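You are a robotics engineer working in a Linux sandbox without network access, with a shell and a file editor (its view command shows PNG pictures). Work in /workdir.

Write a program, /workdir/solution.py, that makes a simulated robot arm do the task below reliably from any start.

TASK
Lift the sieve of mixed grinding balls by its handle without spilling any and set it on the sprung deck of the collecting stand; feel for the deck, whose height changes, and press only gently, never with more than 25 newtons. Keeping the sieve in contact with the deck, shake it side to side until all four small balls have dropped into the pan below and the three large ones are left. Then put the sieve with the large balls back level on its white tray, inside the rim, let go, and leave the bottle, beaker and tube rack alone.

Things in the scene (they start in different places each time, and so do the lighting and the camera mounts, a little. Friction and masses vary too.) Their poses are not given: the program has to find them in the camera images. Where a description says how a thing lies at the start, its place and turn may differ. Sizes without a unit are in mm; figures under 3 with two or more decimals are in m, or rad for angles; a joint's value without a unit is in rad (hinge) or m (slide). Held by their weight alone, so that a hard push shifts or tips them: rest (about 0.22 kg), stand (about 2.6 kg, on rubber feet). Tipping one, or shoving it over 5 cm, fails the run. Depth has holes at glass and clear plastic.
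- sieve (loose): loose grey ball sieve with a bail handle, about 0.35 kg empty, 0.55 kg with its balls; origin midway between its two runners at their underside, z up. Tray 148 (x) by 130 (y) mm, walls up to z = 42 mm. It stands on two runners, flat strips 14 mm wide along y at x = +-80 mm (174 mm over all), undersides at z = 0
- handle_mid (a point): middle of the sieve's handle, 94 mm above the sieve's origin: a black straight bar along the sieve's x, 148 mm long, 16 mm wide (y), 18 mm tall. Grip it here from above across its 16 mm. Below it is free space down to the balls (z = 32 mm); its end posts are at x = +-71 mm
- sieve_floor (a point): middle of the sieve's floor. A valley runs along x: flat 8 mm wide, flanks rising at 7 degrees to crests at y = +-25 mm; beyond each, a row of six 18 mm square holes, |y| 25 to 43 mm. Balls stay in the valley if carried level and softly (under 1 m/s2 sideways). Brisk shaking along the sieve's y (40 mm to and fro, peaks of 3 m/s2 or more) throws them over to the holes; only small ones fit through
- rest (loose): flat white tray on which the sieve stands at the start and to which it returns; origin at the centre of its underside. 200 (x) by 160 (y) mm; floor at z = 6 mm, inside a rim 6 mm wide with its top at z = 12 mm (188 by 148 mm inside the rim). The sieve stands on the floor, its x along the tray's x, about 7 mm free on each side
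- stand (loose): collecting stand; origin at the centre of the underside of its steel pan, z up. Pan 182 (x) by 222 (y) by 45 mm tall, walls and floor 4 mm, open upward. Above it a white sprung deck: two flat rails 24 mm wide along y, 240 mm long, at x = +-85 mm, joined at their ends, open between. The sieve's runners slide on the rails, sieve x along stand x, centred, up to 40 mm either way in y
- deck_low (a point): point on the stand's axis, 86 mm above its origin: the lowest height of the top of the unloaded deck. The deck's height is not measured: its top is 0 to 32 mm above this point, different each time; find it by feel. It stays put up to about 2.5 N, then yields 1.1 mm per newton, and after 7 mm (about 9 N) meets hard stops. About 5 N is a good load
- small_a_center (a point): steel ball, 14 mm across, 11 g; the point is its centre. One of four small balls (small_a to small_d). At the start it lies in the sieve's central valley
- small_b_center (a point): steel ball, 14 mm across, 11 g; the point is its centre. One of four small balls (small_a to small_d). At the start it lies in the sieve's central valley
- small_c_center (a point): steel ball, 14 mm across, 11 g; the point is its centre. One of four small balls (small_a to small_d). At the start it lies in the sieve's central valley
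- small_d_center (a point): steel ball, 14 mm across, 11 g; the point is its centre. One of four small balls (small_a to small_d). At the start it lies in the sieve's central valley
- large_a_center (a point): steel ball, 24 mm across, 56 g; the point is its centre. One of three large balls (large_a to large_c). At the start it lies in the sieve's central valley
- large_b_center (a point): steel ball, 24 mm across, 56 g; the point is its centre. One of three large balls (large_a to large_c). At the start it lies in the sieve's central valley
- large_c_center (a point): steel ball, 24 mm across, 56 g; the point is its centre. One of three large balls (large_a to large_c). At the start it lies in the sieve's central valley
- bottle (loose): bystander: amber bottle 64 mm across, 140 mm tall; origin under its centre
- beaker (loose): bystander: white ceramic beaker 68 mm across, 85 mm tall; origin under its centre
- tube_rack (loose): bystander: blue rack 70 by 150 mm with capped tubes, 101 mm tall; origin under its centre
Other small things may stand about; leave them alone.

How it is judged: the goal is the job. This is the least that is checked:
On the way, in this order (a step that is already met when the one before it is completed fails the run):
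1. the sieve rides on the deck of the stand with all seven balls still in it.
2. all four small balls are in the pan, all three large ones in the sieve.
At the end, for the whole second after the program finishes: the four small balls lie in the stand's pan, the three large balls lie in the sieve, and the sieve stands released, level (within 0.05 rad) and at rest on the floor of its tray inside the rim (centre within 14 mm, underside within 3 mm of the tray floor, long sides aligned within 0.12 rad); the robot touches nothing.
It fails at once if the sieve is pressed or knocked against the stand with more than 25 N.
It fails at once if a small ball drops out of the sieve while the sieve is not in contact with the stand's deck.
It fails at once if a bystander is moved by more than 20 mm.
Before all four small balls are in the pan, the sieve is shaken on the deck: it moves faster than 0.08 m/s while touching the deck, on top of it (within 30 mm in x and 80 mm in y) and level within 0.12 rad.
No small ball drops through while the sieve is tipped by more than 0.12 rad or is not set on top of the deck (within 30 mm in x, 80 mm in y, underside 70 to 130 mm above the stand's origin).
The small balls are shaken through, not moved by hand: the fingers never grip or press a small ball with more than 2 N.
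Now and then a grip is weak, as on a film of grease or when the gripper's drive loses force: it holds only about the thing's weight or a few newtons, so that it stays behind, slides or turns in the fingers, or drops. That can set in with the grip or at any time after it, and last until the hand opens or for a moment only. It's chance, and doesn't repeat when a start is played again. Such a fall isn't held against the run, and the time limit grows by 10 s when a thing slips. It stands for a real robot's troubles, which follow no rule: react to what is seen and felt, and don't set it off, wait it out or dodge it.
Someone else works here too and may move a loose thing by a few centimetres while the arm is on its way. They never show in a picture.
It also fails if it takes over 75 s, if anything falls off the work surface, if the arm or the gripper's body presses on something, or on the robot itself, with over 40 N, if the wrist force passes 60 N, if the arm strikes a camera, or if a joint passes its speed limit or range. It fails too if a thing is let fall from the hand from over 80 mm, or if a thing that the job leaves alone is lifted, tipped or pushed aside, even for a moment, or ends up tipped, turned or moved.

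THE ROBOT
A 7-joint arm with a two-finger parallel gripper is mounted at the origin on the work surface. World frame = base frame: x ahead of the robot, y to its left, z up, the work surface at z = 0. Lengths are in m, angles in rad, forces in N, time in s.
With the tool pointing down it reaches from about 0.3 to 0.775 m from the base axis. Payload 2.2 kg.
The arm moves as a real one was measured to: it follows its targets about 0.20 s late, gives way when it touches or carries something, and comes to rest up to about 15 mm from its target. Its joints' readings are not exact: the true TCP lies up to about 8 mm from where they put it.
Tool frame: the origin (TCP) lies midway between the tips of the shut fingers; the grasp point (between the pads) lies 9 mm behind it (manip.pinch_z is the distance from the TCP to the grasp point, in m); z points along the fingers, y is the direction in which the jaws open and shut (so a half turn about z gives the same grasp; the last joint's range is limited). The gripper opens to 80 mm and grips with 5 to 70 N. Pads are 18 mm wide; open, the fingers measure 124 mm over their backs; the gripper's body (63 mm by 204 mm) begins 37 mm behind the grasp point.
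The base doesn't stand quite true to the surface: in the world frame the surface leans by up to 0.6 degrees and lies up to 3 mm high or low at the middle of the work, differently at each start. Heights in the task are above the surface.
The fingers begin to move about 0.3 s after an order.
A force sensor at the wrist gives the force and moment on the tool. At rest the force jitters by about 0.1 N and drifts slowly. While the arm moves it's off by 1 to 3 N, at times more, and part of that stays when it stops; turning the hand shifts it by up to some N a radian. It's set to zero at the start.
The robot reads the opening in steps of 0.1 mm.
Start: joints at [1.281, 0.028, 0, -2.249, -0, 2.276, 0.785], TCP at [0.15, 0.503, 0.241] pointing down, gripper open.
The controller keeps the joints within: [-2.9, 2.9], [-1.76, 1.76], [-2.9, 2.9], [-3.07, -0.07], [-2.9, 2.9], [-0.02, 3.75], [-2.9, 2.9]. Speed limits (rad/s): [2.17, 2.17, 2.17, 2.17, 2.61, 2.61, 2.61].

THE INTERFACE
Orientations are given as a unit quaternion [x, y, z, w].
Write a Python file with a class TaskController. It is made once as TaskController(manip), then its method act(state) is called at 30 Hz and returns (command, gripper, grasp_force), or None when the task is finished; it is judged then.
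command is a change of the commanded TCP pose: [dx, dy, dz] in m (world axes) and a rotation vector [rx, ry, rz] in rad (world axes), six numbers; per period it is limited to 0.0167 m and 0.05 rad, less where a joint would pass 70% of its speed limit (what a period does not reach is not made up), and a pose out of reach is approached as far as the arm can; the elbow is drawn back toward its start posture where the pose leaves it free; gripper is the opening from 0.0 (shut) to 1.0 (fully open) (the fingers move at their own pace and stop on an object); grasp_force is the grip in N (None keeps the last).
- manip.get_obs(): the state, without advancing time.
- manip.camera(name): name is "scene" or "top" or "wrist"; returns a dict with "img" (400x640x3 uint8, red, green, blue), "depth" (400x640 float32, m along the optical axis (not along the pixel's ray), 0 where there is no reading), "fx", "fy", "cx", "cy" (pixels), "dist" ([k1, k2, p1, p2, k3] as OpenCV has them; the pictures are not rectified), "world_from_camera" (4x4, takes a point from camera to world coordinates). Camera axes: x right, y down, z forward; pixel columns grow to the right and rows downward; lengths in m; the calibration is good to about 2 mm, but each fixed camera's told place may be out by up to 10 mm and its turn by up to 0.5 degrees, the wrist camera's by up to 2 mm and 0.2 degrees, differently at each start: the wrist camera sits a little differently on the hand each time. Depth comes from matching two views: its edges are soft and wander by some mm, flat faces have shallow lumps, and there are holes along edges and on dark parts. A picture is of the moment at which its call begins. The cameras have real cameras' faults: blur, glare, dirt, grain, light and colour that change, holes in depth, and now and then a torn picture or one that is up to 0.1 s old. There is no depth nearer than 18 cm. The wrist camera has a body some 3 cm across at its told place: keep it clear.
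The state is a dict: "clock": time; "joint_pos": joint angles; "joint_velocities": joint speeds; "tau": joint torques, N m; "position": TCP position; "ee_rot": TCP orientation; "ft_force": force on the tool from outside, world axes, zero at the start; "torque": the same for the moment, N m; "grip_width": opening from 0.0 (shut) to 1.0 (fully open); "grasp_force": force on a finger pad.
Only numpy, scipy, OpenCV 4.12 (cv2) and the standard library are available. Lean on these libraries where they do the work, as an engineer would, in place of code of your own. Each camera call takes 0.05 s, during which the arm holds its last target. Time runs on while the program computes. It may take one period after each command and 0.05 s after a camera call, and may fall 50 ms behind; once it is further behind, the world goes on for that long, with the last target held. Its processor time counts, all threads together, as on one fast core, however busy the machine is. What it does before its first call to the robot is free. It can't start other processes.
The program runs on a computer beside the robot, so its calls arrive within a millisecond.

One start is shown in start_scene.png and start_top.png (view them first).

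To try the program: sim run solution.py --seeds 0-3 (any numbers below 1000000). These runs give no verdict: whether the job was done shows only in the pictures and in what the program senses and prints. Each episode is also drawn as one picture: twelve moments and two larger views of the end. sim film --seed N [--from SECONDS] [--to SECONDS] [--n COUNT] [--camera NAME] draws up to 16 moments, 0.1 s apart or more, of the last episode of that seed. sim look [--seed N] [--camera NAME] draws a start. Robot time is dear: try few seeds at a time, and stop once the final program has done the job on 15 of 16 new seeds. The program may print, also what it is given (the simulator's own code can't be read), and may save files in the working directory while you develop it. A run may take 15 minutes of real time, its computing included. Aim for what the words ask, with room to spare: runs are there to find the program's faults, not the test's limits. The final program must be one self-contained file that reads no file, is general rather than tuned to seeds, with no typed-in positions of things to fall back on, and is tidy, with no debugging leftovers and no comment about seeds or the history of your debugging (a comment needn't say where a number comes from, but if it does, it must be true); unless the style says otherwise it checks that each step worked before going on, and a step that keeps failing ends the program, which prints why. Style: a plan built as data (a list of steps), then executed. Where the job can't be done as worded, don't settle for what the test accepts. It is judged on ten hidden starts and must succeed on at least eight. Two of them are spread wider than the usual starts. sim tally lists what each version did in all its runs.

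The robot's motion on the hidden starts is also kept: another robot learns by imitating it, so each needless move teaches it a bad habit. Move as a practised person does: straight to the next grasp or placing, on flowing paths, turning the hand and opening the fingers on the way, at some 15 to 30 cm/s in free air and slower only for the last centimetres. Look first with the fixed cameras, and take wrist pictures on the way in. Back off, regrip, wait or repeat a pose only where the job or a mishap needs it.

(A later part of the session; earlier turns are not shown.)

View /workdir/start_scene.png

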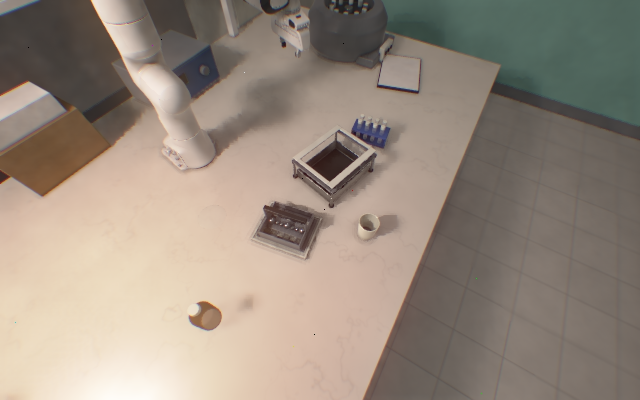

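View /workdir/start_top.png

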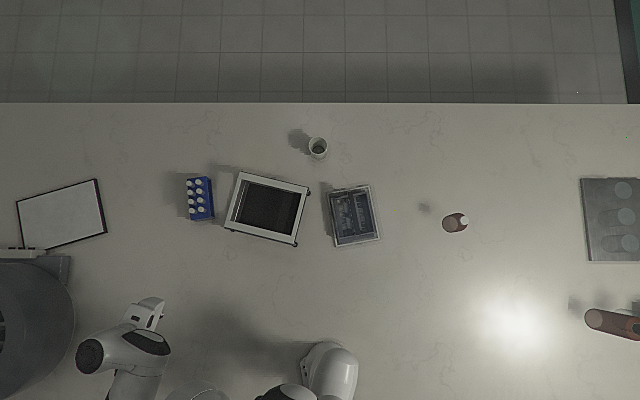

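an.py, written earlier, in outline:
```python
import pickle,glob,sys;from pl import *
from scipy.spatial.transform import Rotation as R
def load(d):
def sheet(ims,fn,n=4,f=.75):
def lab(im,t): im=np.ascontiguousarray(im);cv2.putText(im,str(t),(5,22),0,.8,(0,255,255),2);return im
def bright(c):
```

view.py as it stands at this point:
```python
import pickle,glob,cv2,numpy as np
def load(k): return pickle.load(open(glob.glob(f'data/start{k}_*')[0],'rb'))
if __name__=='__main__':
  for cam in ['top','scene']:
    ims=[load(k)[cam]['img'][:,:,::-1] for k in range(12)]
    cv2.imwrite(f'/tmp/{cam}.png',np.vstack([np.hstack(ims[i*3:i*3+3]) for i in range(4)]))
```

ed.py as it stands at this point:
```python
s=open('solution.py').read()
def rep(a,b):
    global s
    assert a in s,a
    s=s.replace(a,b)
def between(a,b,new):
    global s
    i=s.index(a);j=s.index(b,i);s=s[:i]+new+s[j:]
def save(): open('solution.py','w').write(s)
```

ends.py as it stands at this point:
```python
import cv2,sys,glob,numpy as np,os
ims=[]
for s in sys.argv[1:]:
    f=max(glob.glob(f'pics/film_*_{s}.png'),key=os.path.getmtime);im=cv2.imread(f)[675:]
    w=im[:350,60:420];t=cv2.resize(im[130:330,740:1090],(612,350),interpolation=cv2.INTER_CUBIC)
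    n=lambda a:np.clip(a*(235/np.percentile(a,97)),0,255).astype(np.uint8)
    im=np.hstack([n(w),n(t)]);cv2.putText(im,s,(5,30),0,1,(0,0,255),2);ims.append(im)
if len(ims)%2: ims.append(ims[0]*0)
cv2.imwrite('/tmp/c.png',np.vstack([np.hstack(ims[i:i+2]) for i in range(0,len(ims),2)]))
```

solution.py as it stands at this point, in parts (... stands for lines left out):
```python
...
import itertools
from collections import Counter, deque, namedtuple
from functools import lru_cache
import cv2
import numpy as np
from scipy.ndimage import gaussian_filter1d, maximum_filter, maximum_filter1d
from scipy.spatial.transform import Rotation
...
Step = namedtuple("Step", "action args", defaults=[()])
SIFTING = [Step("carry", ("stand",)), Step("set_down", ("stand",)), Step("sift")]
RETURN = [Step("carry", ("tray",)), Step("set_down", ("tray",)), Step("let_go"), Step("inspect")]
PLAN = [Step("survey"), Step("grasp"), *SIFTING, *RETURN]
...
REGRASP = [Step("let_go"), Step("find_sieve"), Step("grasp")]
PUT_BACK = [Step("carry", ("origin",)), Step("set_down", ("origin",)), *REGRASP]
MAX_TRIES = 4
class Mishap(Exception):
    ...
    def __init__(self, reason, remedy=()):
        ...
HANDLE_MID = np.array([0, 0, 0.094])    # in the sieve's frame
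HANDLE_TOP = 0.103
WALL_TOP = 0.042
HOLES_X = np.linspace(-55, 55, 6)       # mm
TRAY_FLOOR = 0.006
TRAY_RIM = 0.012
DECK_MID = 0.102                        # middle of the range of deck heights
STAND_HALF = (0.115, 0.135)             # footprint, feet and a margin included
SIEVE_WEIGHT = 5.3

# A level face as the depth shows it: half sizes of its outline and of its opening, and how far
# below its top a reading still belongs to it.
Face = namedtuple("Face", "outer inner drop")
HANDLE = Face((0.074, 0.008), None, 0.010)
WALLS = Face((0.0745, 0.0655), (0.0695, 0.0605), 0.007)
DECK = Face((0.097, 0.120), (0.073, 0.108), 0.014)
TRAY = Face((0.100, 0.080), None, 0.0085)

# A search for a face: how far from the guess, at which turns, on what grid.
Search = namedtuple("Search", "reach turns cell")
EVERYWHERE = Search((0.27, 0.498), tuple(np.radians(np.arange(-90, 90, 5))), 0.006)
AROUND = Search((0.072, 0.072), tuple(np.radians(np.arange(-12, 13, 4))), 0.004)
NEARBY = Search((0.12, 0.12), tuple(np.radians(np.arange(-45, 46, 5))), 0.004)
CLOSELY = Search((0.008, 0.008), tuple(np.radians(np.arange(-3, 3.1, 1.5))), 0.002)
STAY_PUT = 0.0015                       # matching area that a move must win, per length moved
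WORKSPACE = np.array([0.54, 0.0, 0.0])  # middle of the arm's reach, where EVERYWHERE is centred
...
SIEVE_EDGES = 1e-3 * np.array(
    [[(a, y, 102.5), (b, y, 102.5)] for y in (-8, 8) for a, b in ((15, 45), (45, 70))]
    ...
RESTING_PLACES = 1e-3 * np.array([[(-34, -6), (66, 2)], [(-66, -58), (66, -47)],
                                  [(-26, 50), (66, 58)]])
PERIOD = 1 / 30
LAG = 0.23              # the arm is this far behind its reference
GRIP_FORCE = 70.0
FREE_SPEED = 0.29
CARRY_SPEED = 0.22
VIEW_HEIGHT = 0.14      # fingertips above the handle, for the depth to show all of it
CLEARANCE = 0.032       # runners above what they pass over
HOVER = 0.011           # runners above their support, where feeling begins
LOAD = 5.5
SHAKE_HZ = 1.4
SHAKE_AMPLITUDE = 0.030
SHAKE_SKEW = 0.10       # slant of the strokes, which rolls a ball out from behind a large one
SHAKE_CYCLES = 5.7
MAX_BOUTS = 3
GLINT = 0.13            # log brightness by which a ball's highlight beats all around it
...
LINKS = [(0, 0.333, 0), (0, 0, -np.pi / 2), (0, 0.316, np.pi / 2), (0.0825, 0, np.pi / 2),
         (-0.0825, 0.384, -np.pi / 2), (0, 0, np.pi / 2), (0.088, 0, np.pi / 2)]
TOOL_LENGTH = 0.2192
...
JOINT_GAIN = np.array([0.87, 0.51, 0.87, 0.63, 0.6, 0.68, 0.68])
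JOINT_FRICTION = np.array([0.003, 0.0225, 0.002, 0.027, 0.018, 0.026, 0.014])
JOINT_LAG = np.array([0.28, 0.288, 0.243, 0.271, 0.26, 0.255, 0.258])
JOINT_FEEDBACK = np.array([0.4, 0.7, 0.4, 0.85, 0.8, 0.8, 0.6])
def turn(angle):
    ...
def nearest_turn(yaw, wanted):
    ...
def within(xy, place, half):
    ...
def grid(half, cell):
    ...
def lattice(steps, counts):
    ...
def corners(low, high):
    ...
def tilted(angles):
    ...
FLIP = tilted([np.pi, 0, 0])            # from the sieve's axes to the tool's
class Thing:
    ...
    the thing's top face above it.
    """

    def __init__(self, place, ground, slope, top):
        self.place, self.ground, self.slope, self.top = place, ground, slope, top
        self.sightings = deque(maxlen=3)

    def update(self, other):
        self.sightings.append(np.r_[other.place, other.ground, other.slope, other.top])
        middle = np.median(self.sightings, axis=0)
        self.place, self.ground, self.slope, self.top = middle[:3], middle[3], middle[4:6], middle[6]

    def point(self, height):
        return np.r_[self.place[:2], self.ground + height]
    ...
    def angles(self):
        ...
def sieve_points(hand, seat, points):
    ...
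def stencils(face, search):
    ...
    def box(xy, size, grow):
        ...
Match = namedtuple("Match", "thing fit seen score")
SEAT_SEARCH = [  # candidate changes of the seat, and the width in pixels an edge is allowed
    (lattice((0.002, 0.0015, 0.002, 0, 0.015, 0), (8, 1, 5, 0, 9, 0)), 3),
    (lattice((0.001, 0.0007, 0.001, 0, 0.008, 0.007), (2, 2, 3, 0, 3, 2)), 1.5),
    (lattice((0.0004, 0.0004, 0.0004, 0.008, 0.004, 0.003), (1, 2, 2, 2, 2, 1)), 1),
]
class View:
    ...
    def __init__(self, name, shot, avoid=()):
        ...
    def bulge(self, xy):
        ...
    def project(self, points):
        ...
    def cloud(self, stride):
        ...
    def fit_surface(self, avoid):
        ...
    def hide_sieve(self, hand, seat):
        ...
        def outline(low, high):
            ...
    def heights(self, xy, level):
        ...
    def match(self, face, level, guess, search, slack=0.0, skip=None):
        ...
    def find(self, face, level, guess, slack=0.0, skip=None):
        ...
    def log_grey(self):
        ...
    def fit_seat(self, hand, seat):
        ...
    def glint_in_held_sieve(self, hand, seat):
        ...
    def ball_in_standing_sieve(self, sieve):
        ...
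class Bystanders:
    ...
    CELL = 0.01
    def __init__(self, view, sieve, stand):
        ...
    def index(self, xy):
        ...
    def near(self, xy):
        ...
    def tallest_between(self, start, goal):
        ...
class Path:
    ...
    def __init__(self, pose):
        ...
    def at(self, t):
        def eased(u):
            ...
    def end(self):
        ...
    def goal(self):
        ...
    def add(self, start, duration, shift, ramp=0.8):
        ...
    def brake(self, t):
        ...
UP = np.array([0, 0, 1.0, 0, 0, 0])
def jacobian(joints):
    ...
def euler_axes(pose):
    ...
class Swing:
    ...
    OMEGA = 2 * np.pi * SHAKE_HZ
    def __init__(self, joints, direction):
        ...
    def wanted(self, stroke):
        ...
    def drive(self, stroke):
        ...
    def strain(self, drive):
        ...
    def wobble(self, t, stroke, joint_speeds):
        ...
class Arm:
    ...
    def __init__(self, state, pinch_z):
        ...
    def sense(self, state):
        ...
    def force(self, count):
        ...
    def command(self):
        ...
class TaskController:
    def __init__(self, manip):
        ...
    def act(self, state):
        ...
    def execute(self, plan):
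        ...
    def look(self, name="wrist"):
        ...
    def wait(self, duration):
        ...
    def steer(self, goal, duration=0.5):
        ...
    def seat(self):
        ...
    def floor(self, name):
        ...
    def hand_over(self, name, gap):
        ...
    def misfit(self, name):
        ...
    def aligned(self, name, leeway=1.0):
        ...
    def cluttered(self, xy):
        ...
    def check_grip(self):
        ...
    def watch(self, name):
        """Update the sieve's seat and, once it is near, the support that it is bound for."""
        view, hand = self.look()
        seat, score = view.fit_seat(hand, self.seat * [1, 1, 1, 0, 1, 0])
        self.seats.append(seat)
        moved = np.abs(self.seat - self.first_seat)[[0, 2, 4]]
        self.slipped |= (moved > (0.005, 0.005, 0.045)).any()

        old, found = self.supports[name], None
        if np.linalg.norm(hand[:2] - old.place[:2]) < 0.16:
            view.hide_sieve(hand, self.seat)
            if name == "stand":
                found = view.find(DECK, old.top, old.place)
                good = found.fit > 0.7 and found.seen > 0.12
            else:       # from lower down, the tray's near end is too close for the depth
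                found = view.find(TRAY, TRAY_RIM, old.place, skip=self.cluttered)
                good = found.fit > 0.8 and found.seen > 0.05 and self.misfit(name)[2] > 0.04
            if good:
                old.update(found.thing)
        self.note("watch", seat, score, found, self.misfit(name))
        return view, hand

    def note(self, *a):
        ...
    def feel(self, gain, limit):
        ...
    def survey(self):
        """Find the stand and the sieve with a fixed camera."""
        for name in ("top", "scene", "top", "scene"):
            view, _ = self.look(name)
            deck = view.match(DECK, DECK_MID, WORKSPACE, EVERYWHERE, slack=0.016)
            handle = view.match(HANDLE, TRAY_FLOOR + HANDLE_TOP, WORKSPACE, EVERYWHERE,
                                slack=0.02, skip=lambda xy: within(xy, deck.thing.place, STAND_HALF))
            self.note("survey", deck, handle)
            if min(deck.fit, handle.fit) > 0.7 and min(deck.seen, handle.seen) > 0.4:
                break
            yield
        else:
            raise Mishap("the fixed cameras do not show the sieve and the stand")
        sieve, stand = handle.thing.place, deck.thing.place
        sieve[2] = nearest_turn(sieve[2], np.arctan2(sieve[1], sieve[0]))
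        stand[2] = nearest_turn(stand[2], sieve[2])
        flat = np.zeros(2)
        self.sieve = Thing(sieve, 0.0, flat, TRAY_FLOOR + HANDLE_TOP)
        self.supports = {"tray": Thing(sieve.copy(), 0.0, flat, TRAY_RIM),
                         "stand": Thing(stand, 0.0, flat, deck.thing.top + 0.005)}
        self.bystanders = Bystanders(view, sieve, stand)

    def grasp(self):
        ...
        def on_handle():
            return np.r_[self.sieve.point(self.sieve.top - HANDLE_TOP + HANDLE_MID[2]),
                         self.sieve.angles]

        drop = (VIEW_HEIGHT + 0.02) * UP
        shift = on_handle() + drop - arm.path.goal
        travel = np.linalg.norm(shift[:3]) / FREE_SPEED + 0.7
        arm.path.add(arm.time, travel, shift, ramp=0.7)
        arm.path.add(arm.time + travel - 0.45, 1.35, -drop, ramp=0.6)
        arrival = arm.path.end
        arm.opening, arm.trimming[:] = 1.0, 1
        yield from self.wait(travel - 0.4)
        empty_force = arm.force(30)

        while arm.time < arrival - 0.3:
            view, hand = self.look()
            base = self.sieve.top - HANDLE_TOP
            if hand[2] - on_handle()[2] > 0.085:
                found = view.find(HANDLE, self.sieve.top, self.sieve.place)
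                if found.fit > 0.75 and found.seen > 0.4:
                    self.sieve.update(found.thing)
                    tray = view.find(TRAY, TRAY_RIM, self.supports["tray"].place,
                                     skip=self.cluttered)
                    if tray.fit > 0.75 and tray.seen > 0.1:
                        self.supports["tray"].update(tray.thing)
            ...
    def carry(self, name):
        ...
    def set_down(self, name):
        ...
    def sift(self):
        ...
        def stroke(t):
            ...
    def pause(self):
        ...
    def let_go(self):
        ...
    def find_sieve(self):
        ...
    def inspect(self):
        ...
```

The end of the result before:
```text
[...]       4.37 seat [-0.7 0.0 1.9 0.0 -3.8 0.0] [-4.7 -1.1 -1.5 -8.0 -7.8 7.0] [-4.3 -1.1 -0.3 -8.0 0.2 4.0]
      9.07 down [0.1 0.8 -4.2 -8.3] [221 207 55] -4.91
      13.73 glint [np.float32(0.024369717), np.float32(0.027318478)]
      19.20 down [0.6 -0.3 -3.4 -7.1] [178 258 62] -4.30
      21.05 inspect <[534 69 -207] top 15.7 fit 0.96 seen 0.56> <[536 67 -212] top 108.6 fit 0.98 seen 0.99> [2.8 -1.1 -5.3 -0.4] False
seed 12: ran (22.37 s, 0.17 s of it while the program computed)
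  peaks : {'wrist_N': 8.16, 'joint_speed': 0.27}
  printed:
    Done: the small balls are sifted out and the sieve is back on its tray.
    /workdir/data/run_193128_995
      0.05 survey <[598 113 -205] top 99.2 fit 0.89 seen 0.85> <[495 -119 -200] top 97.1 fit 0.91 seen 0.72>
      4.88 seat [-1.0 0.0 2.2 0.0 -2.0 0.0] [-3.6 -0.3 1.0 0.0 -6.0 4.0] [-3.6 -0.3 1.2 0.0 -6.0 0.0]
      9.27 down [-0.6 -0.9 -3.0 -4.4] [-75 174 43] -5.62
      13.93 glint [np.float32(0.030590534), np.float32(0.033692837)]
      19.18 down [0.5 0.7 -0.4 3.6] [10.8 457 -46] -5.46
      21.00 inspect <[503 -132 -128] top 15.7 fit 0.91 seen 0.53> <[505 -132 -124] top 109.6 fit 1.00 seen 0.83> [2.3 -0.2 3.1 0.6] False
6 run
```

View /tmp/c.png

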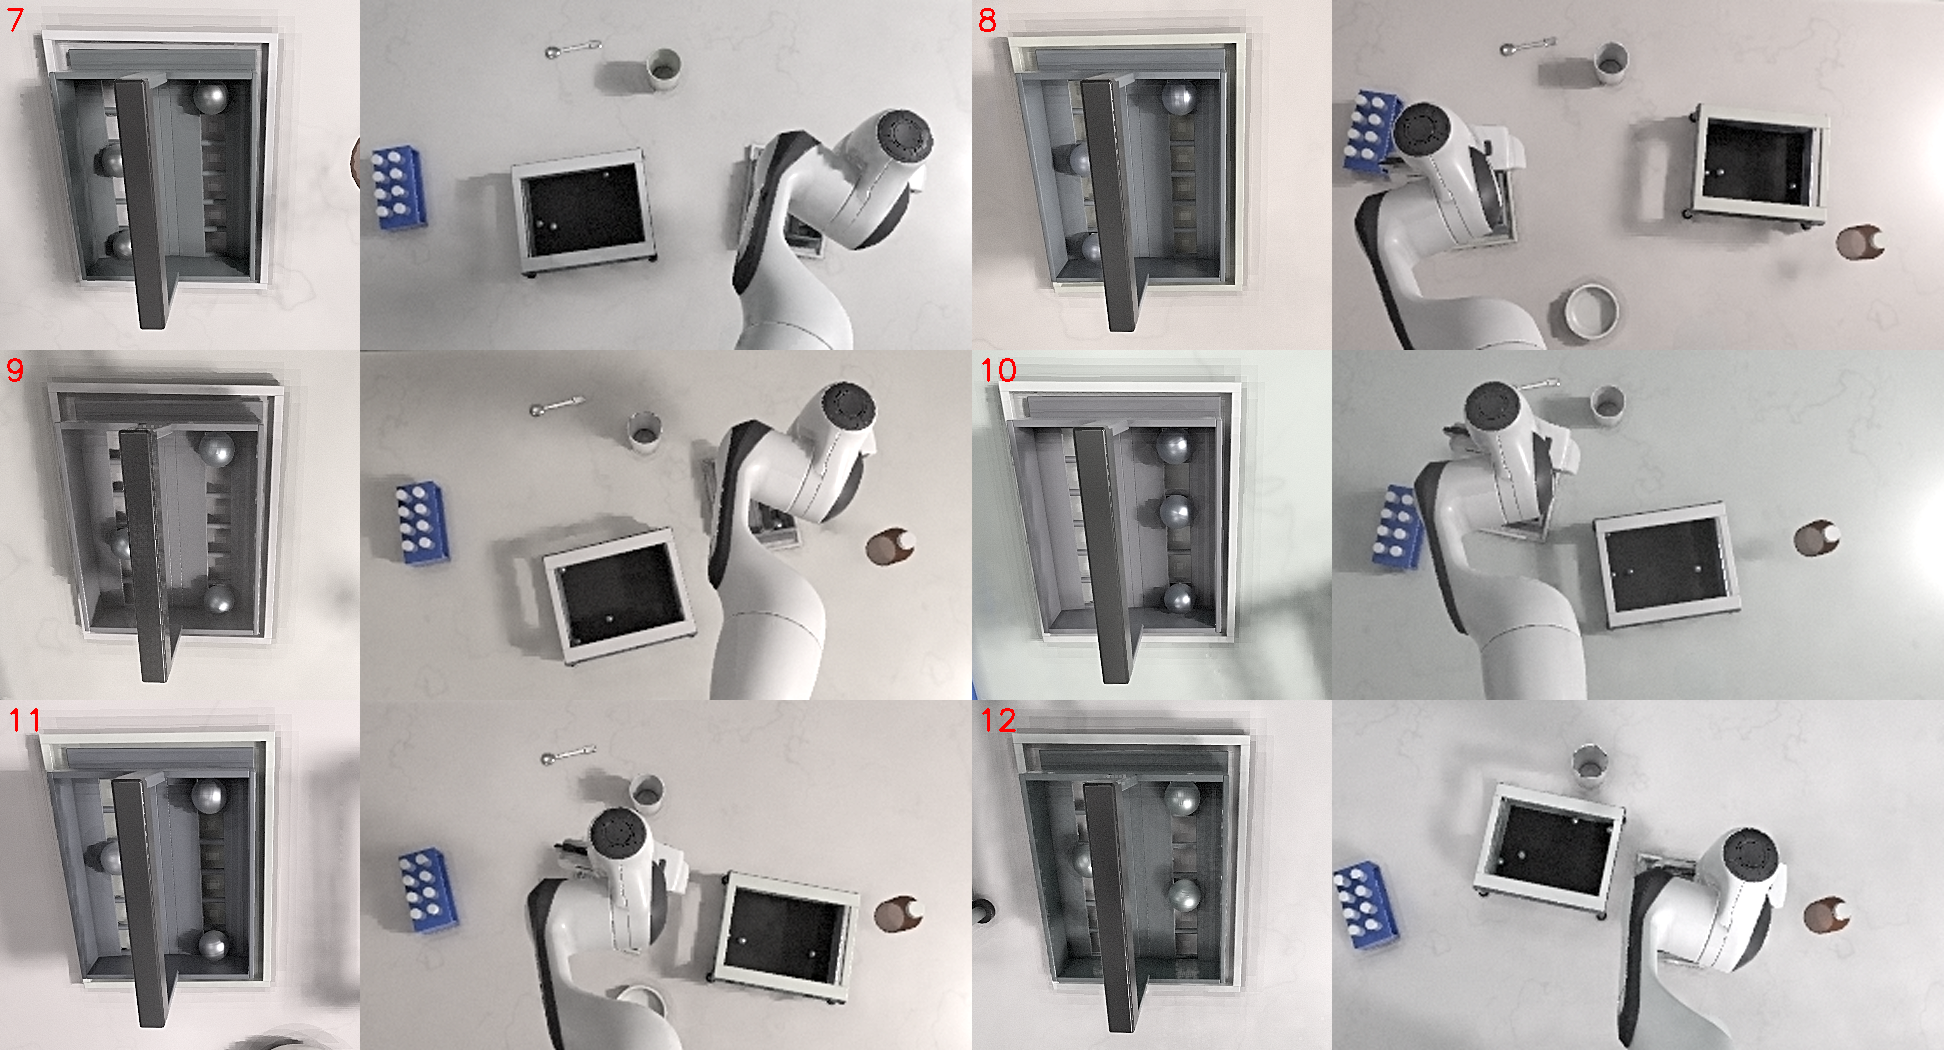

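```bash
cd /workdir; python3 - <<'E'
from an import *;from solution import *
import view
for k in range(12):
    d=view.load(k);r=''
    for n in('top','scene'):
        v=View(n,d[n]);de=v.match(DECK,.1,WORKSPACE,EVERYWHERE,slack=.024);sk=lambda xy:within(xy,de.thing.place,STAND_HALF)
        h=v.match(HANDLE,.103,WORKSPACE,EVERYWHERE,slack=.022,skip=sk)
        d2=v.match(DECK,.1,WORKSPACE,EVERYWHERE,slack=.024,skip=sk);h2=v.match(HANDLE,.103,WORKSPACE,EVERYWHERE,slack=.022,skip=lambda xy:sk(xy)|within(xy,h.thing.place,(.09,.07)))
        f=lambda m:f'{m.fit:.2f}/{m.seen:.2f}/{m.score*1e4:.0f}'
        r+=f' | {n} deck {f(de)} top {de.thing.top:.3f} 2nd {f(d2)} handle {f(h)} {h.thing.place[2]:.2f} 2nd {f(h2)}'
    print(k,r)
ims=[]
for dn in('192462','192493','192397','192329','193040','193128'):
    log,pics=load(dn);n,o,c=pics[-1];v=View(n,c);hand=Arm(o,.0088).pose;pl=v.find(HANDLE,.109,hand[[0,1,5]]).thing.place
    xy=(grid((.02,.09),.0002)[::-1,::-1]+[.09,0])@turn(pl[2]).T+pl[:2];z=xy@v.plane[:2]+v.plane[2]+.011
    im=cv2.remap(bright(c),v.project(np.dstack([xy,z])),None,cv2.INTER_CUBIC)
    for x in(87,94,100): cv2.line(im,(0,(110-x)*5),(150,(110-x)*5),(0,0,255))
    ims.append(im)
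sheet(ims,'/tmp/a.png',2,1)
E
```

View /tmp/a.png

```text
0  | top deck 0.89/0.88/79 top 0.090 2nd 0.50/0.00/0 handle 0.93/0.64/9 -0.24 2nd 0.50/0.00/0 | scene deck 0.87/0.93/79 top 0.091 2nd 0.50/0.00/0 handle 0.93/0.92/13 -0.25 2nd 0.00/0.00/0
1  | top deck 0.88/0.88/80 top 0.097 2nd 0.50/0.00/0 handle 0.92/0.85/11 0.25 2nd 0.50/0.00/0 | scene deck 0.77/0.90/44 top 0.100 2nd 0.50/0.00/0 handle 0.97/0.89/13 0.20 2nd 0.00/0.00/0
2  | top deck 0.93/0.80/79 top 0.109 2nd 0.50/0.00/0 handle 0.85/0.92/10 0.05 2nd 0.50/0.00/0 | scene deck 0.69/0.90/32 top 0.110 2nd 0.50/0.00/0 handle 0.90/0.87/8 0.06 2nd 1.00/0.01/0
3  | top deck 0.87/0.88/81 top 0.097 2nd 0.50/0.00/0 handle 0.89/0.75/8 -0.18 2nd 0.50/0.00/0 | scene deck 0.84/0.88/66 top 0.100 2nd 0.50/0.00/0 handle 0.86/0.92/8 -0.18 2nd 0.50/0.00/0
4  | top deck 0.90/0.89/84 top 0.089 2nd 0.50/0.00/0 handle 0.89/0.70/9 -0.20 2nd 0.00/0.00/0 | scene deck 0.86/0.85/67 top 0.092 2nd 0.50/0.00/0 handle 0.89/0.95/10 -0.21 2nd 0.50/0.00/0
5  | top deck 0.89/0.91/84 top 0.098 2nd 0.50/0.00/0 handle 0.89/0.95/11 -0.10 2nd 0.50/0.00/0 | scene deck 0.66/0.85/31 top 0.098 2nd 0.50/0.00/0 handle 0.89/0.92/11 -0.09 2nd 0.50/0.00/0
6  | top deck 0.87/0.92/76 top 0.083 2nd 0.50/0.00/0 handle 0.90/0.77/9 -0.07 2nd 0.50/0.00/0 | scene deck 0.88/0.97/88 top 0.087 2nd 0.50/0.00/0 handle 0.86/0.90/8 -0.11 2nd 0.50/0.00/0
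7  | top deck 0.84/0.89/69 top 0.084 2nd 0.50/0.00/0 handle 0.86/0.89/10 -0.15 2nd 0.50/0.00/0 | scene deck 0.84/0.91/72 top 0.087 2nd 0.50/0.00/0 handle 0.86/0.82/8 -0.12 2nd 0.50/0.00/0
8  | top deck 0.87/0.88/76 top 0.104 2nd 0.50/0.00/0 handle 0.90/0.72/8 0.15 2nd 0.00/0.00/0 | scene deck 0.89/0.91/83 top 0.109 2nd 0.50/0.00/0 handle 0.88/0.93/10 0.14 2nd 0.50/0.00/0
9  | top deck 0.90/0.80/73 top 0.091 2nd 0.50/0.00/0 handle 0.99/0.79/12 0.12 2nd 0.50/0.00/0 | scene deck 0.79/0.94/63 top 0.094 2nd 0.50/0.00/0 handle 0.92/0.93/11 0.10 2nd 0.00/0.00/0
10  | top deck 0.89/0.91/85 top 0.091 2nd 0.50/0.00/0 handle 0.78/0.85/7 -0.28 2nd 0.00/0.00/0 | scene deck 0.88/0.93/83 top 0.096 2nd 0.50/0.00/0 handle 0.94/0.92/13 -0.25 2nd 0.00/0.00/0
11  | top deck 0.92/0.89/86 top 0.099 2nd 0.50/0.00/0 handle 0.87/0.79/9 -0.21 2nd 0.50/0.00/0 | scene deck 0.86/0.95/87 top 0.102 2nd 0.50/0.00/0 handle 0.89/0.97/11 -0.19 2nd 0.50/0.00/0
```

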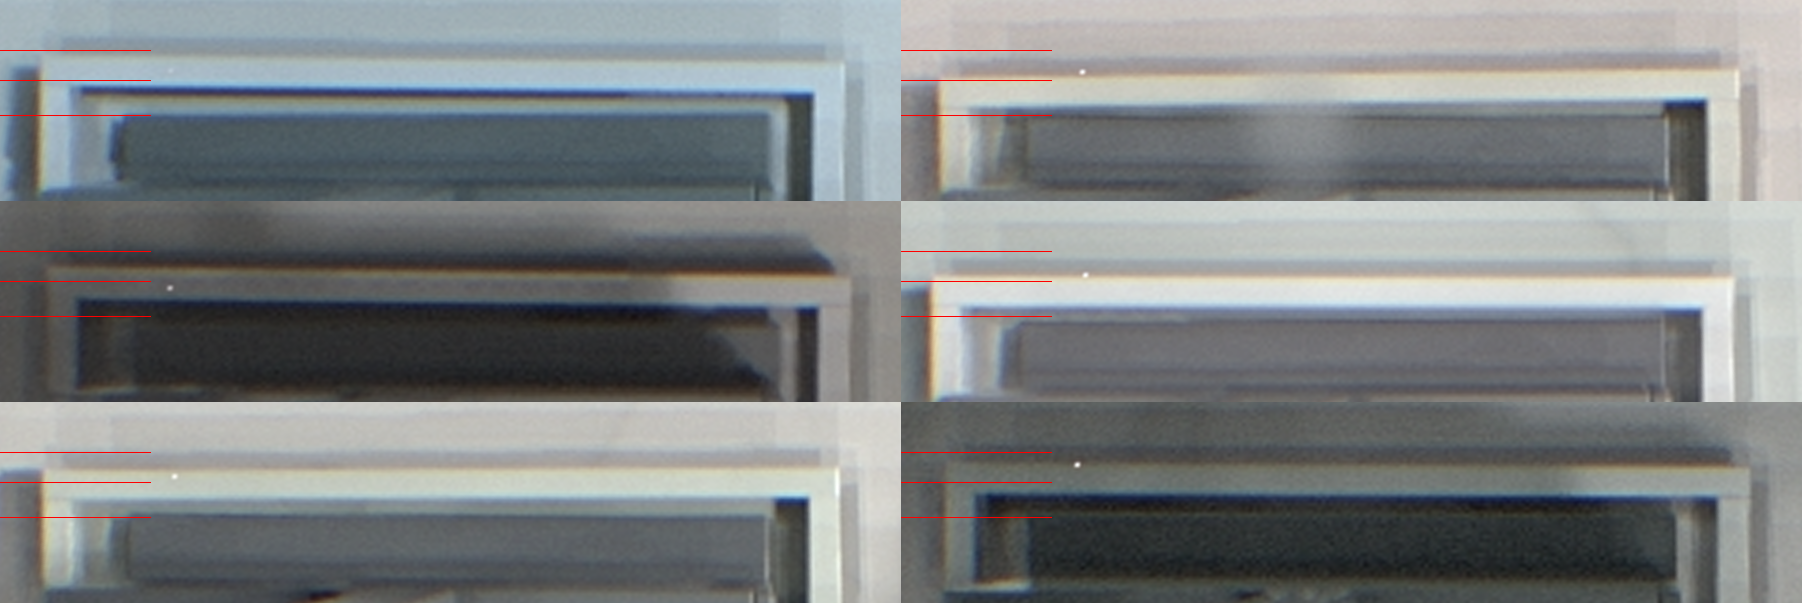

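```bash
cd /workdir; python3 - <<'E'
from ed import *
rep('TRAY = Face((0.100, 0.080), None, 0.0085)','TRAY = Face((0.1015, 0.0815), None, 0.0085)     # soft depth edges widen it at this low level')
rep('''    def update(self, other):
        self.sightings.append(np.r_[other.place, other.ground, other.slope, other.top])''','''    def update(self, other, descent=0.0):
        """Add a sighting. A slope in it is mostly the camera's own unknown tilt, which
        displaces what it sees in proportion to the descent that the hand has yet to make."""
        place = other.place - np.r_[other.slope * descent, 0]
        self.sightings.append(np.r_[place, other.ground, other.slope, other.top])''')
rep('old.update(found.thing)','old.update(found.thing, gap)')
rep('''        old, found = self.supports[name], None
''','''        old, gap, found = self.supports[name], self.misfit(name)[2], None
''')
rep('and self.misfit(name)[2] > 0.04','and gap > 0.04')
rep('''            base = self.sieve.top - HANDLE_TOP
            if hand[2] - on_handle()[2] > 0.085:''','''            base, descent = self.sieve.top - HANDLE_TOP, hand[2] - on_handle()[2]
            if descent > 0.085:''')
rep('self.sieve.update(found.thing)','self.sieve.update(found.thing, descent)')
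rep('.update(tray.thing)','.update(tray.thing, descent)')
between('            deck = view.match(DECK, DECK_MID','            self.note("survey"','''            deck = view.match(DECK, DECK_MID, WORKSPACE, EVERYWHERE, slack=0.026)
            handle = view.match(HANDLE, HANDLE_TOP, WORKSPACE, EVERYWHERE, slack=0.022,
                                skip=lambda xy: within(xy, deck.thing.place, STAND_HALF))
''')
rep('min(deck.fit, handle.fit) > 0.7','min(deck.fit, handle.fit) > 0.6')
save()
E
cat > inj.py <<'E'

_Logged = TaskController
class _F:
    def __init__(s, m, c): s.m, s.c, s.pinch_z = m, c, m.pinch_z
    def get_obs(s): return s.c._fake(s.m.get_obs())
    def camera(s, n): return s.m.camera(n)
class TaskController(_Logged):
    def __init__(s, m):
        _Logged.__init__(s, _F(m, s)); s._on = None; s._done = False; s._ph = ''; s._t = 0
    def _mark(s, ph): s._ph, s._t = ph, s.arm.time
    def carry(s, n):
        s._mark('carry' + n)
        if n == 'tray' and FAULT.startswith('tray') and not s._done:
            s._done = True; t = s.supports['tray']; t.place = t.place + eval(FAULT[4:]); t.sightings.clear(); t.update(t); t.update(t); t.update(t)
        yield from _Logged.carry(s, n)
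    def sift(s): s._mark('sift'); yield from _Logged.sift(s)
    def _fake(s, st):
        if s._on == 'stay': st = dict(st, grip_width=.194, grasp_force=70.)
        return st
    def act(s, st):
        kind, ph, dt = (FAULT.split() + [0, 0])[:3] if not FAULT.startswith('tray') else (0, 0, 0)
        if not s._done and s._ph == ph and st['clock'] > s._t + float(dt):
            s._on, s._done, s._z = kind, True, st['position'][2]; print('INJECT', FAULT, st['clock'])
        if s._on == 'stay' and st['position'][2] > s._z + .004: s._on = 'stay2'
        r = _Logged.act(s, s._fake(st))
        if r is None: return r
        if r[1] > .5: s._on = None
        if s._on == 'stay': r = (r[0], .215, 70)
        if s._on == 'stay2': r = (r[0], .215 if st['position'][2] < s._z + .02 else 0, 70)
        if s._on == 'weak': r = (r[0], r[1], 5)
        return r
E
t(){ echo "FAULT='$2'" | cat - inj.py > /tmp/inj_$1.py; cat solution.py hook.py /tmp/inj_$1.py > dev_$1.py; sim run dev_$1.py --seeds $1 | grep -v drawn; }
t 13 "stay carrystand 0"; t 14 "weak carrystand 1.6"; t 15 "tray[.03,-.02,0]"; t 16 "weak sift 1.5"
```

```text
seed 13: ran (28.69 s, 0.26 s of it while the program computed)
  peaks (forces smoothed over 0.04 s; joint_speed as a share of its limit): {'wrist_N': 8.52, 'joint_speed': 0.3}; upsets: ['stand was moved 32 mm at 12.9 s']
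  printed:
    INJECT stay carrystand 0 5.125
    5.8 s, carry: the sieve slips in the fingers
    6.2 s, carry: the sieve has left the fingers
    Done: the small balls are sifted out and the sieve is back on its tray.
    /workdir/data/run_194786_851
1 run
seed 14: ran (29.57 s, 0.12 s of it while the program computed)
  peaks (forces smoothed over 0.04 s; joint_speed as a share of its limit): {'wrist_N': 7.98, 'joint_speed': 0.32}
  printed:
    INJECT weak carrystand 1.6 7.025
    11.0 s, set_down: the sieve has slipped in the fingers
    Done: the small balls are sifted out and the sieve is back on its tray.
    /workdir/data/run_195455_729
1 run
seed 15: ran (31.46 s, 0.24 s of it while the program computed)
  peaks (forces smoothed over 0.04 s; joint_speed as a share of its limit): {'wrist_N': 8.36, 'joint_speed': 0.3}
  printed:
    21.7 s, inspect: the sieve does not stand in its tray
    Done: the small balls are sifted out and the sieve is back on its tray.
    /workdir/data/run_195998_665
1 run
seed 16: ran (29.7 s, 0.3 s of it while the program computed)
  peaks (forces smoothed over 0.04 s; joint_speed as a share of its limit): {'wrist_N': 7.48, 'joint_speed': 0.27}; upsets: ['stand was moved 20 mm at 7.0 s']
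  printed:
    INJECT weak sift 1.5 11.3
    12.4 s, sift: the sieve has slipped in the fingers
    Done: the small balls are sifted out and the sieve is back on its tray.
    /workdir/data/run_196527_77
1 run
```

```bash
cd /workdir; cut -c1-165 data/run_194786*/notes | awk '$1>4.5 && $1<16.5' | grep -v "None \[.*" ; echo; cut -c1-165 data/run_195998*/notes | awk '$1>15 && $1<24'; echo; cut -c1-165 data/run_195455*/notes | awk '$1>7 && $1<14'; python3 ends.py 13 14 15 16
python3 - <<'E'
from an import *
log,pics=load('195998');sheet([lab(bright(c),round(o['clock'],1)) for n,o,c in pics if 16.3<o['clock']<21.6],'/tmp/a.png',5,.6)
E
```

View /tmp/a.png

View /tmp/c.png

```text
5.09 seat [-2.5 0.0 2.2 0.0 -0.3 0.0] [-5.1 -1.4 -0.4 -8.0 -23 4.0] [-4.9 -1.4 0.2 -8.0 -23 3.0]
6.09 watch [3.7 -0.5 -10.4 0.0 91 17.0] 0.40 <[452 -218 -81] top 11.9 fit 0.94 seen 0.07> [3.7 -3.2 89 -4.3]
8.13 find wrist <[454 -222 -102] top 109.2 fit 0.98 seen 0.87>
8.62 grasp <[456 -222 -107] top 109.0 fit 1.00 seen 0.90> [457 -247 243 -1.9 2.5 -97]
8.83 grasp <[456 -222 -99] top 108.9 fit 0.99 seen 0.89> [460 -236 252 -0.8 -2.9 -89]
9.05 grasp <[457 -222 -112] top 108.8 fit 0.98 seen 0.87> [455 -222 250 -2.5 2.1 -93]
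9.27 grasp <[456 -220 -106] top 109.0 fit 0.98 seen 0.88> [451 -218 221 -11.9 -9.9 -95]
9.48 grasp <[457 -220 -101] top 46.9 fit 0.61 seen 0.87> [451 -219 172 -17.9 -5.2 -93]
10.62 seat [1.4 0.0 -0.4 0.0 -0.2 0.0] [0.4 -1.9 -2.0 8.0 -7.2 3.0] [0.4 -1.9 -2.0 8.0 -7.2 3.0]
13.12 watch [0.8 -2.0 -1.6 8.0 -3.2 3.0] 0.70 <[574 92 -257] top 110.1 fit 0.97 seen 0.23> [-4.8 -96 27 65]
13.37 watch [0.8 -1.6 -2.8 0.0 -3.2 3.0] 0.70 <[574 86 -226] top 110.2 fit 0.86 seen 0.33> [0.7 -40 28 29]
13.62 watch [0.8 -2.4 -1.2 8.0 -3.2 3.0] 0.68 <[576 90 -227] top 110.1 fit 0.73 seen 0.51> [2.1 -11.2 26 -7.7]
13.87 watch [0.4 -1.7 -2.6 0.0 -7.2 3.0] 0.68 <[576 90 -226] top 110.0 fit 0.76 seen 0.52> [-1.0 -7.1 25 -17.1]
14.12 watch [0.8 -1.7 -2.2 0.0 -3.2 3.0] 0.66 <[576 90 -229] top 110.1 fit 0.83 seen 0.51> [-3.1 -2.5 25 -8.1]
14.37 watch [0.8 -1.7 -2.2 0.0 -3.2 3.0] 0.66 <[576 90 -227] top 110.0 fit 0.76 seen 0.33> [-2.1 -1.4 14.8 -5.7]
14.62 watch [0.8 -2.1 -1.8 8.0 -3.2 3.0] 0.67 <[577 90 -227] top 110.1 fit 0.81 seen 0.27> [-0.2 -1.9 4.5 -7.6]
14.87 watch [0.8 -1.7 -2.2 0.0 -3.2 3.0] 0.70 <[577 90 -228] top 110.0 fit 0.81 seen 0.26> [-1.5 -0.9 -0.2 -5.5]
15.12 watch [0.8 -2.1 -1.8 8.0 -3.2 3.0] 0.71 <[577 90 -225] top 109.8 fit 0.81 seen 0.26> [-1.4 -1.0 -1.5 -5.1]
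15.37 watch [0.8 -2.2 -1.8 8.0 0.8 3.0] 0.72 <[579 90 -225] top 108.2 fit 0.72 seen 0.25> [-1.7 -1.0 -3.5 -5.8]
15.43 down [-1.7 -1.0 -4.1 -5.7] [215 334 -100] -5.91

15.13 watch [-0.0 0.3 1.2 8.0 -15.0 0.0] 0.66 None [42 -415 112 155]
15.38 watch [-0.0 0.3 2.0 8.0 -15.0 -3.0] 0.69 None [41 -392 109 144]
15.63 watch [-0.0 0.2 2.0 8.0 -15.0 0.0] 0.69 None [37 -342 105 129]
15.88 watch [-0.0 0.2 1.8 8.0 -15.0 0.0] 0.71 None [30 -286 109 111]
16.13 watch [-0.0 1.0 1.4 0.0 -15.0 -3.0] 0.68 None [22 -233 108 90]
16.38 watch [-0.0 1.0 1.2 0.0 -15.0 -3.0] 0.72 None [12.7 -179 108 67]
16.63 watch [-0.0 1.0 0.6 0.0 -15.0 3.0] 0.71 <[627 215 -192] top 6.8 fit 0.95 seen 0.32> [5.9 -125 112 47]
16.88 watch [-0.0 1.0 1.2 0.0 -15.0 0.0] 0.74 <[627 214 -201] top 11.8 fit 0.87 seen 0.05> [1.6 -72 111 32]
17.13 watch [-0.0 1.0 1.2 0.0 -15.0 0.0] 0.75 <[633 214 -223] top 11.4 fit 0.85 seen 0.00> [-2.4 -26 111 17.3]
17.38 watch [-0.0 1.0 1.2 0.0 -15.0 0.0] 0.75 <[628 209 -417] top 6.3 fit 0.90 seen 0.03> [-3.7 -3.0 110 6.7]
17.63 watch [-0.0 1.0 1.2 0.0 -15.0 0.0] 0.75 <[621 213 -214] top 6.4 fit 0.96 seen 0.03> [-3.7 -1.9 97 0.9]
17.88 watch [-0.0 1.0 1.2 0.0 -15.0 0.0] 0.76 <[632 205 -306] top 6.6 fit 0.95 seen 0.03> [0.4 -1.1 63 -1.1]
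18.13 watch [-0.0 1.0 0.4 0.0 -15.0 3.0] 0.72 <[629 216 -189] top 6.3 fit 0.96 seen 0.02> [-2.0 -0.9 22 -0.0]
18.38 watch [-0.0 1.0 1.6 0.0 -15.0 0.0] 0.66 <[657 196 -216] top 6.3 fit 0.94 seen 0.02> [-0.5 -0.8 11.4 -0.4]
19.62 down [0.2 -0.7 3.4 1.1] [-17.8 435 -75] -5.30
21.47 inspect <[628 214 -206] top 18.4 fit 0.82 seen 0.47> <[657 191 -215] top 113.6 fit 0.99 seen 1.00> [33 -16.8 -8.8 4.6] False
21.60 inspect <[628 214 -208] top 18.5 fit 0.85 seen 0.47> <[657 191 -214] top 113.6 fit 0.99 seen 1.00> [33 -16.8 -5.8 4.6] False
21.68 inspect <[628 214 -206] top 18.5 fit 0.84 seen 0.48> <[657 191 -210] top 113.6 fit 0.98 seen 0.99> [33 -16.6 -4.2 4.6] False
21.77 find wrist <[656 192 -217] top 113.9 fit 0.97 seen 0.99>
22.28 grasp <[658 190 -214] top 113.6 fit 0.99 seen 1.00> [648 164 247 -2.0 4.8 -207]
22.50 grasp <[658 190 -215] top 113.6 fit 1.00 seen 0.99> [650 179 258 8.9 -12.4 -199]
22.72 grasp <[658 191 -217] top 113.6 fit 0.99 seen 1.00> [651 189 260 12.7 -18.7 -203]
22.93 grasp <[658 191 -215] top 113.6 fit 0.99 seen 0.99> [654 191 225 13.7 -17.4 -204]
23.15 grasp <[658 192 -212] top 51.7 fit 0.56 seen 0.84> [652 190 168 11.7 -9.5 -205]

7.14 watch [-1.5 -1.1 1.6 0.0 2.2 -3.0] 0.69 None [13.6 -462 26 84]
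7.39 watch [-1.5 -1.2 0.6 8.0 -1.8 -4.0] 0.70 None [11.7 -403 27 74]
7.64 watch [-1.5 -1.6 0.8 8.0 -1.8 0.0] 0.67 None [8.9 -348 27 64]
7.89 watch [-1.5 -1.6 0.8 8.0 -1.8 0.0] 0.69 None [7.2 -294 28 60]
8.14 watch [-1.5 -1.3 0.6 8.0 -5.8 0.0] 0.67 None [4.6 -239 29 54]
8.39 watch [-1.5 -1.3 0.6 8.0 -5.8 0.0] 0.68 None [3.0 -185 29 44]
8.64 watch [-1.5 -1.3 1.0 8.0 -1.8 -3.0] 0.68 <[447 240 96] top 107.1 fit 0.93 seen 0.16> [-4.6 -123 27 50]
8.89 watch [-1.5 -1.3 1.0 8.0 -1.8 -3.0] 0.68 <[448 240 123] top 107.2 fit 0.96 seen 0.30> [-10.4 -70 31 24]
9.14 watch [-1.5 -1.7 0.6 8.0 -1.8 3.0] 0.63 <[450 239 133] top 107.3 fit 0.84 seen 0.39> [-8.2 -25 32 -10.5]
9.39 watch [-1.5 -1.7 0.6 8.0 -1.8 3.0] 0.64 <[449 242 126] top 107.3 fit 0.88 seen 0.53> [-6.3 -4.0 29 -12.6]
9.64 watch [-1.5 -1.8 1.4 8.0 -1.8 -3.0] 0.65 <[449 243 128] top 107.2 fit 0.89 seen 0.47> [-6.6 -1.4 24 -5.4]
9.89 watch [-1.5 -2.1 2.0 8.0 -1.8 0.0] 0.66 <[449 242 135] top 107.2 fit 0.79 seen 0.29> [-2.7 -1.9 14.4 -5.8]
10.18 watch [-1.5 -1.9 1.4 8.0 -1.8 -3.0] 0.64 <[449 242 137] top 107.2 fit 0.79 seen 0.26> [-1.4 -0.9 7.1 -11.6]
10.46 watch [-1.5 -2.0 1.8 8.0 -1.8 0.0] 0.66 <[449 242 135] top 107.1 fit 0.82 seen 0.25> [-0.6 0.5 2.0 -6.1]
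10.71 watch [-1.5 -2.1 1.6 8.0 -5.8 3.0] 0.69 <[450 242 134] top 106.5 fit 0.77 seen 0.25> [0.1 0.5 -1.5 -5.7]
10.96 watch [-1.5 -2.1 1.2 8.0 -1.8 3.0] 0.69 <[450 242 140] top 105.5 fit 0.75 seen 0.24> [-0.1 0.5 -2.2 -3.0]
11.03 down [-0.1 0.5 -2.9 -3.0] [-162 348 3.3] -6.03
12.91 find wrist <[448 242 130] top 206.3 fit 0.98 seen 1.00>
13.39 grasp <[451 240 122] top 206.2 fit 1.00 seen 0.98> [453 216 353 -1.6 -1.3 129]
13.61 grasp <[451 241 130] top 206.1 fit 0.99 seen 0.98> [448 227 353 -1.9 -3.0 142]
13.82 grasp <[451 242 124] top 206.2 fit 0.99 seen 0.98> [447 240 349 3.3 -19.9 136]
```

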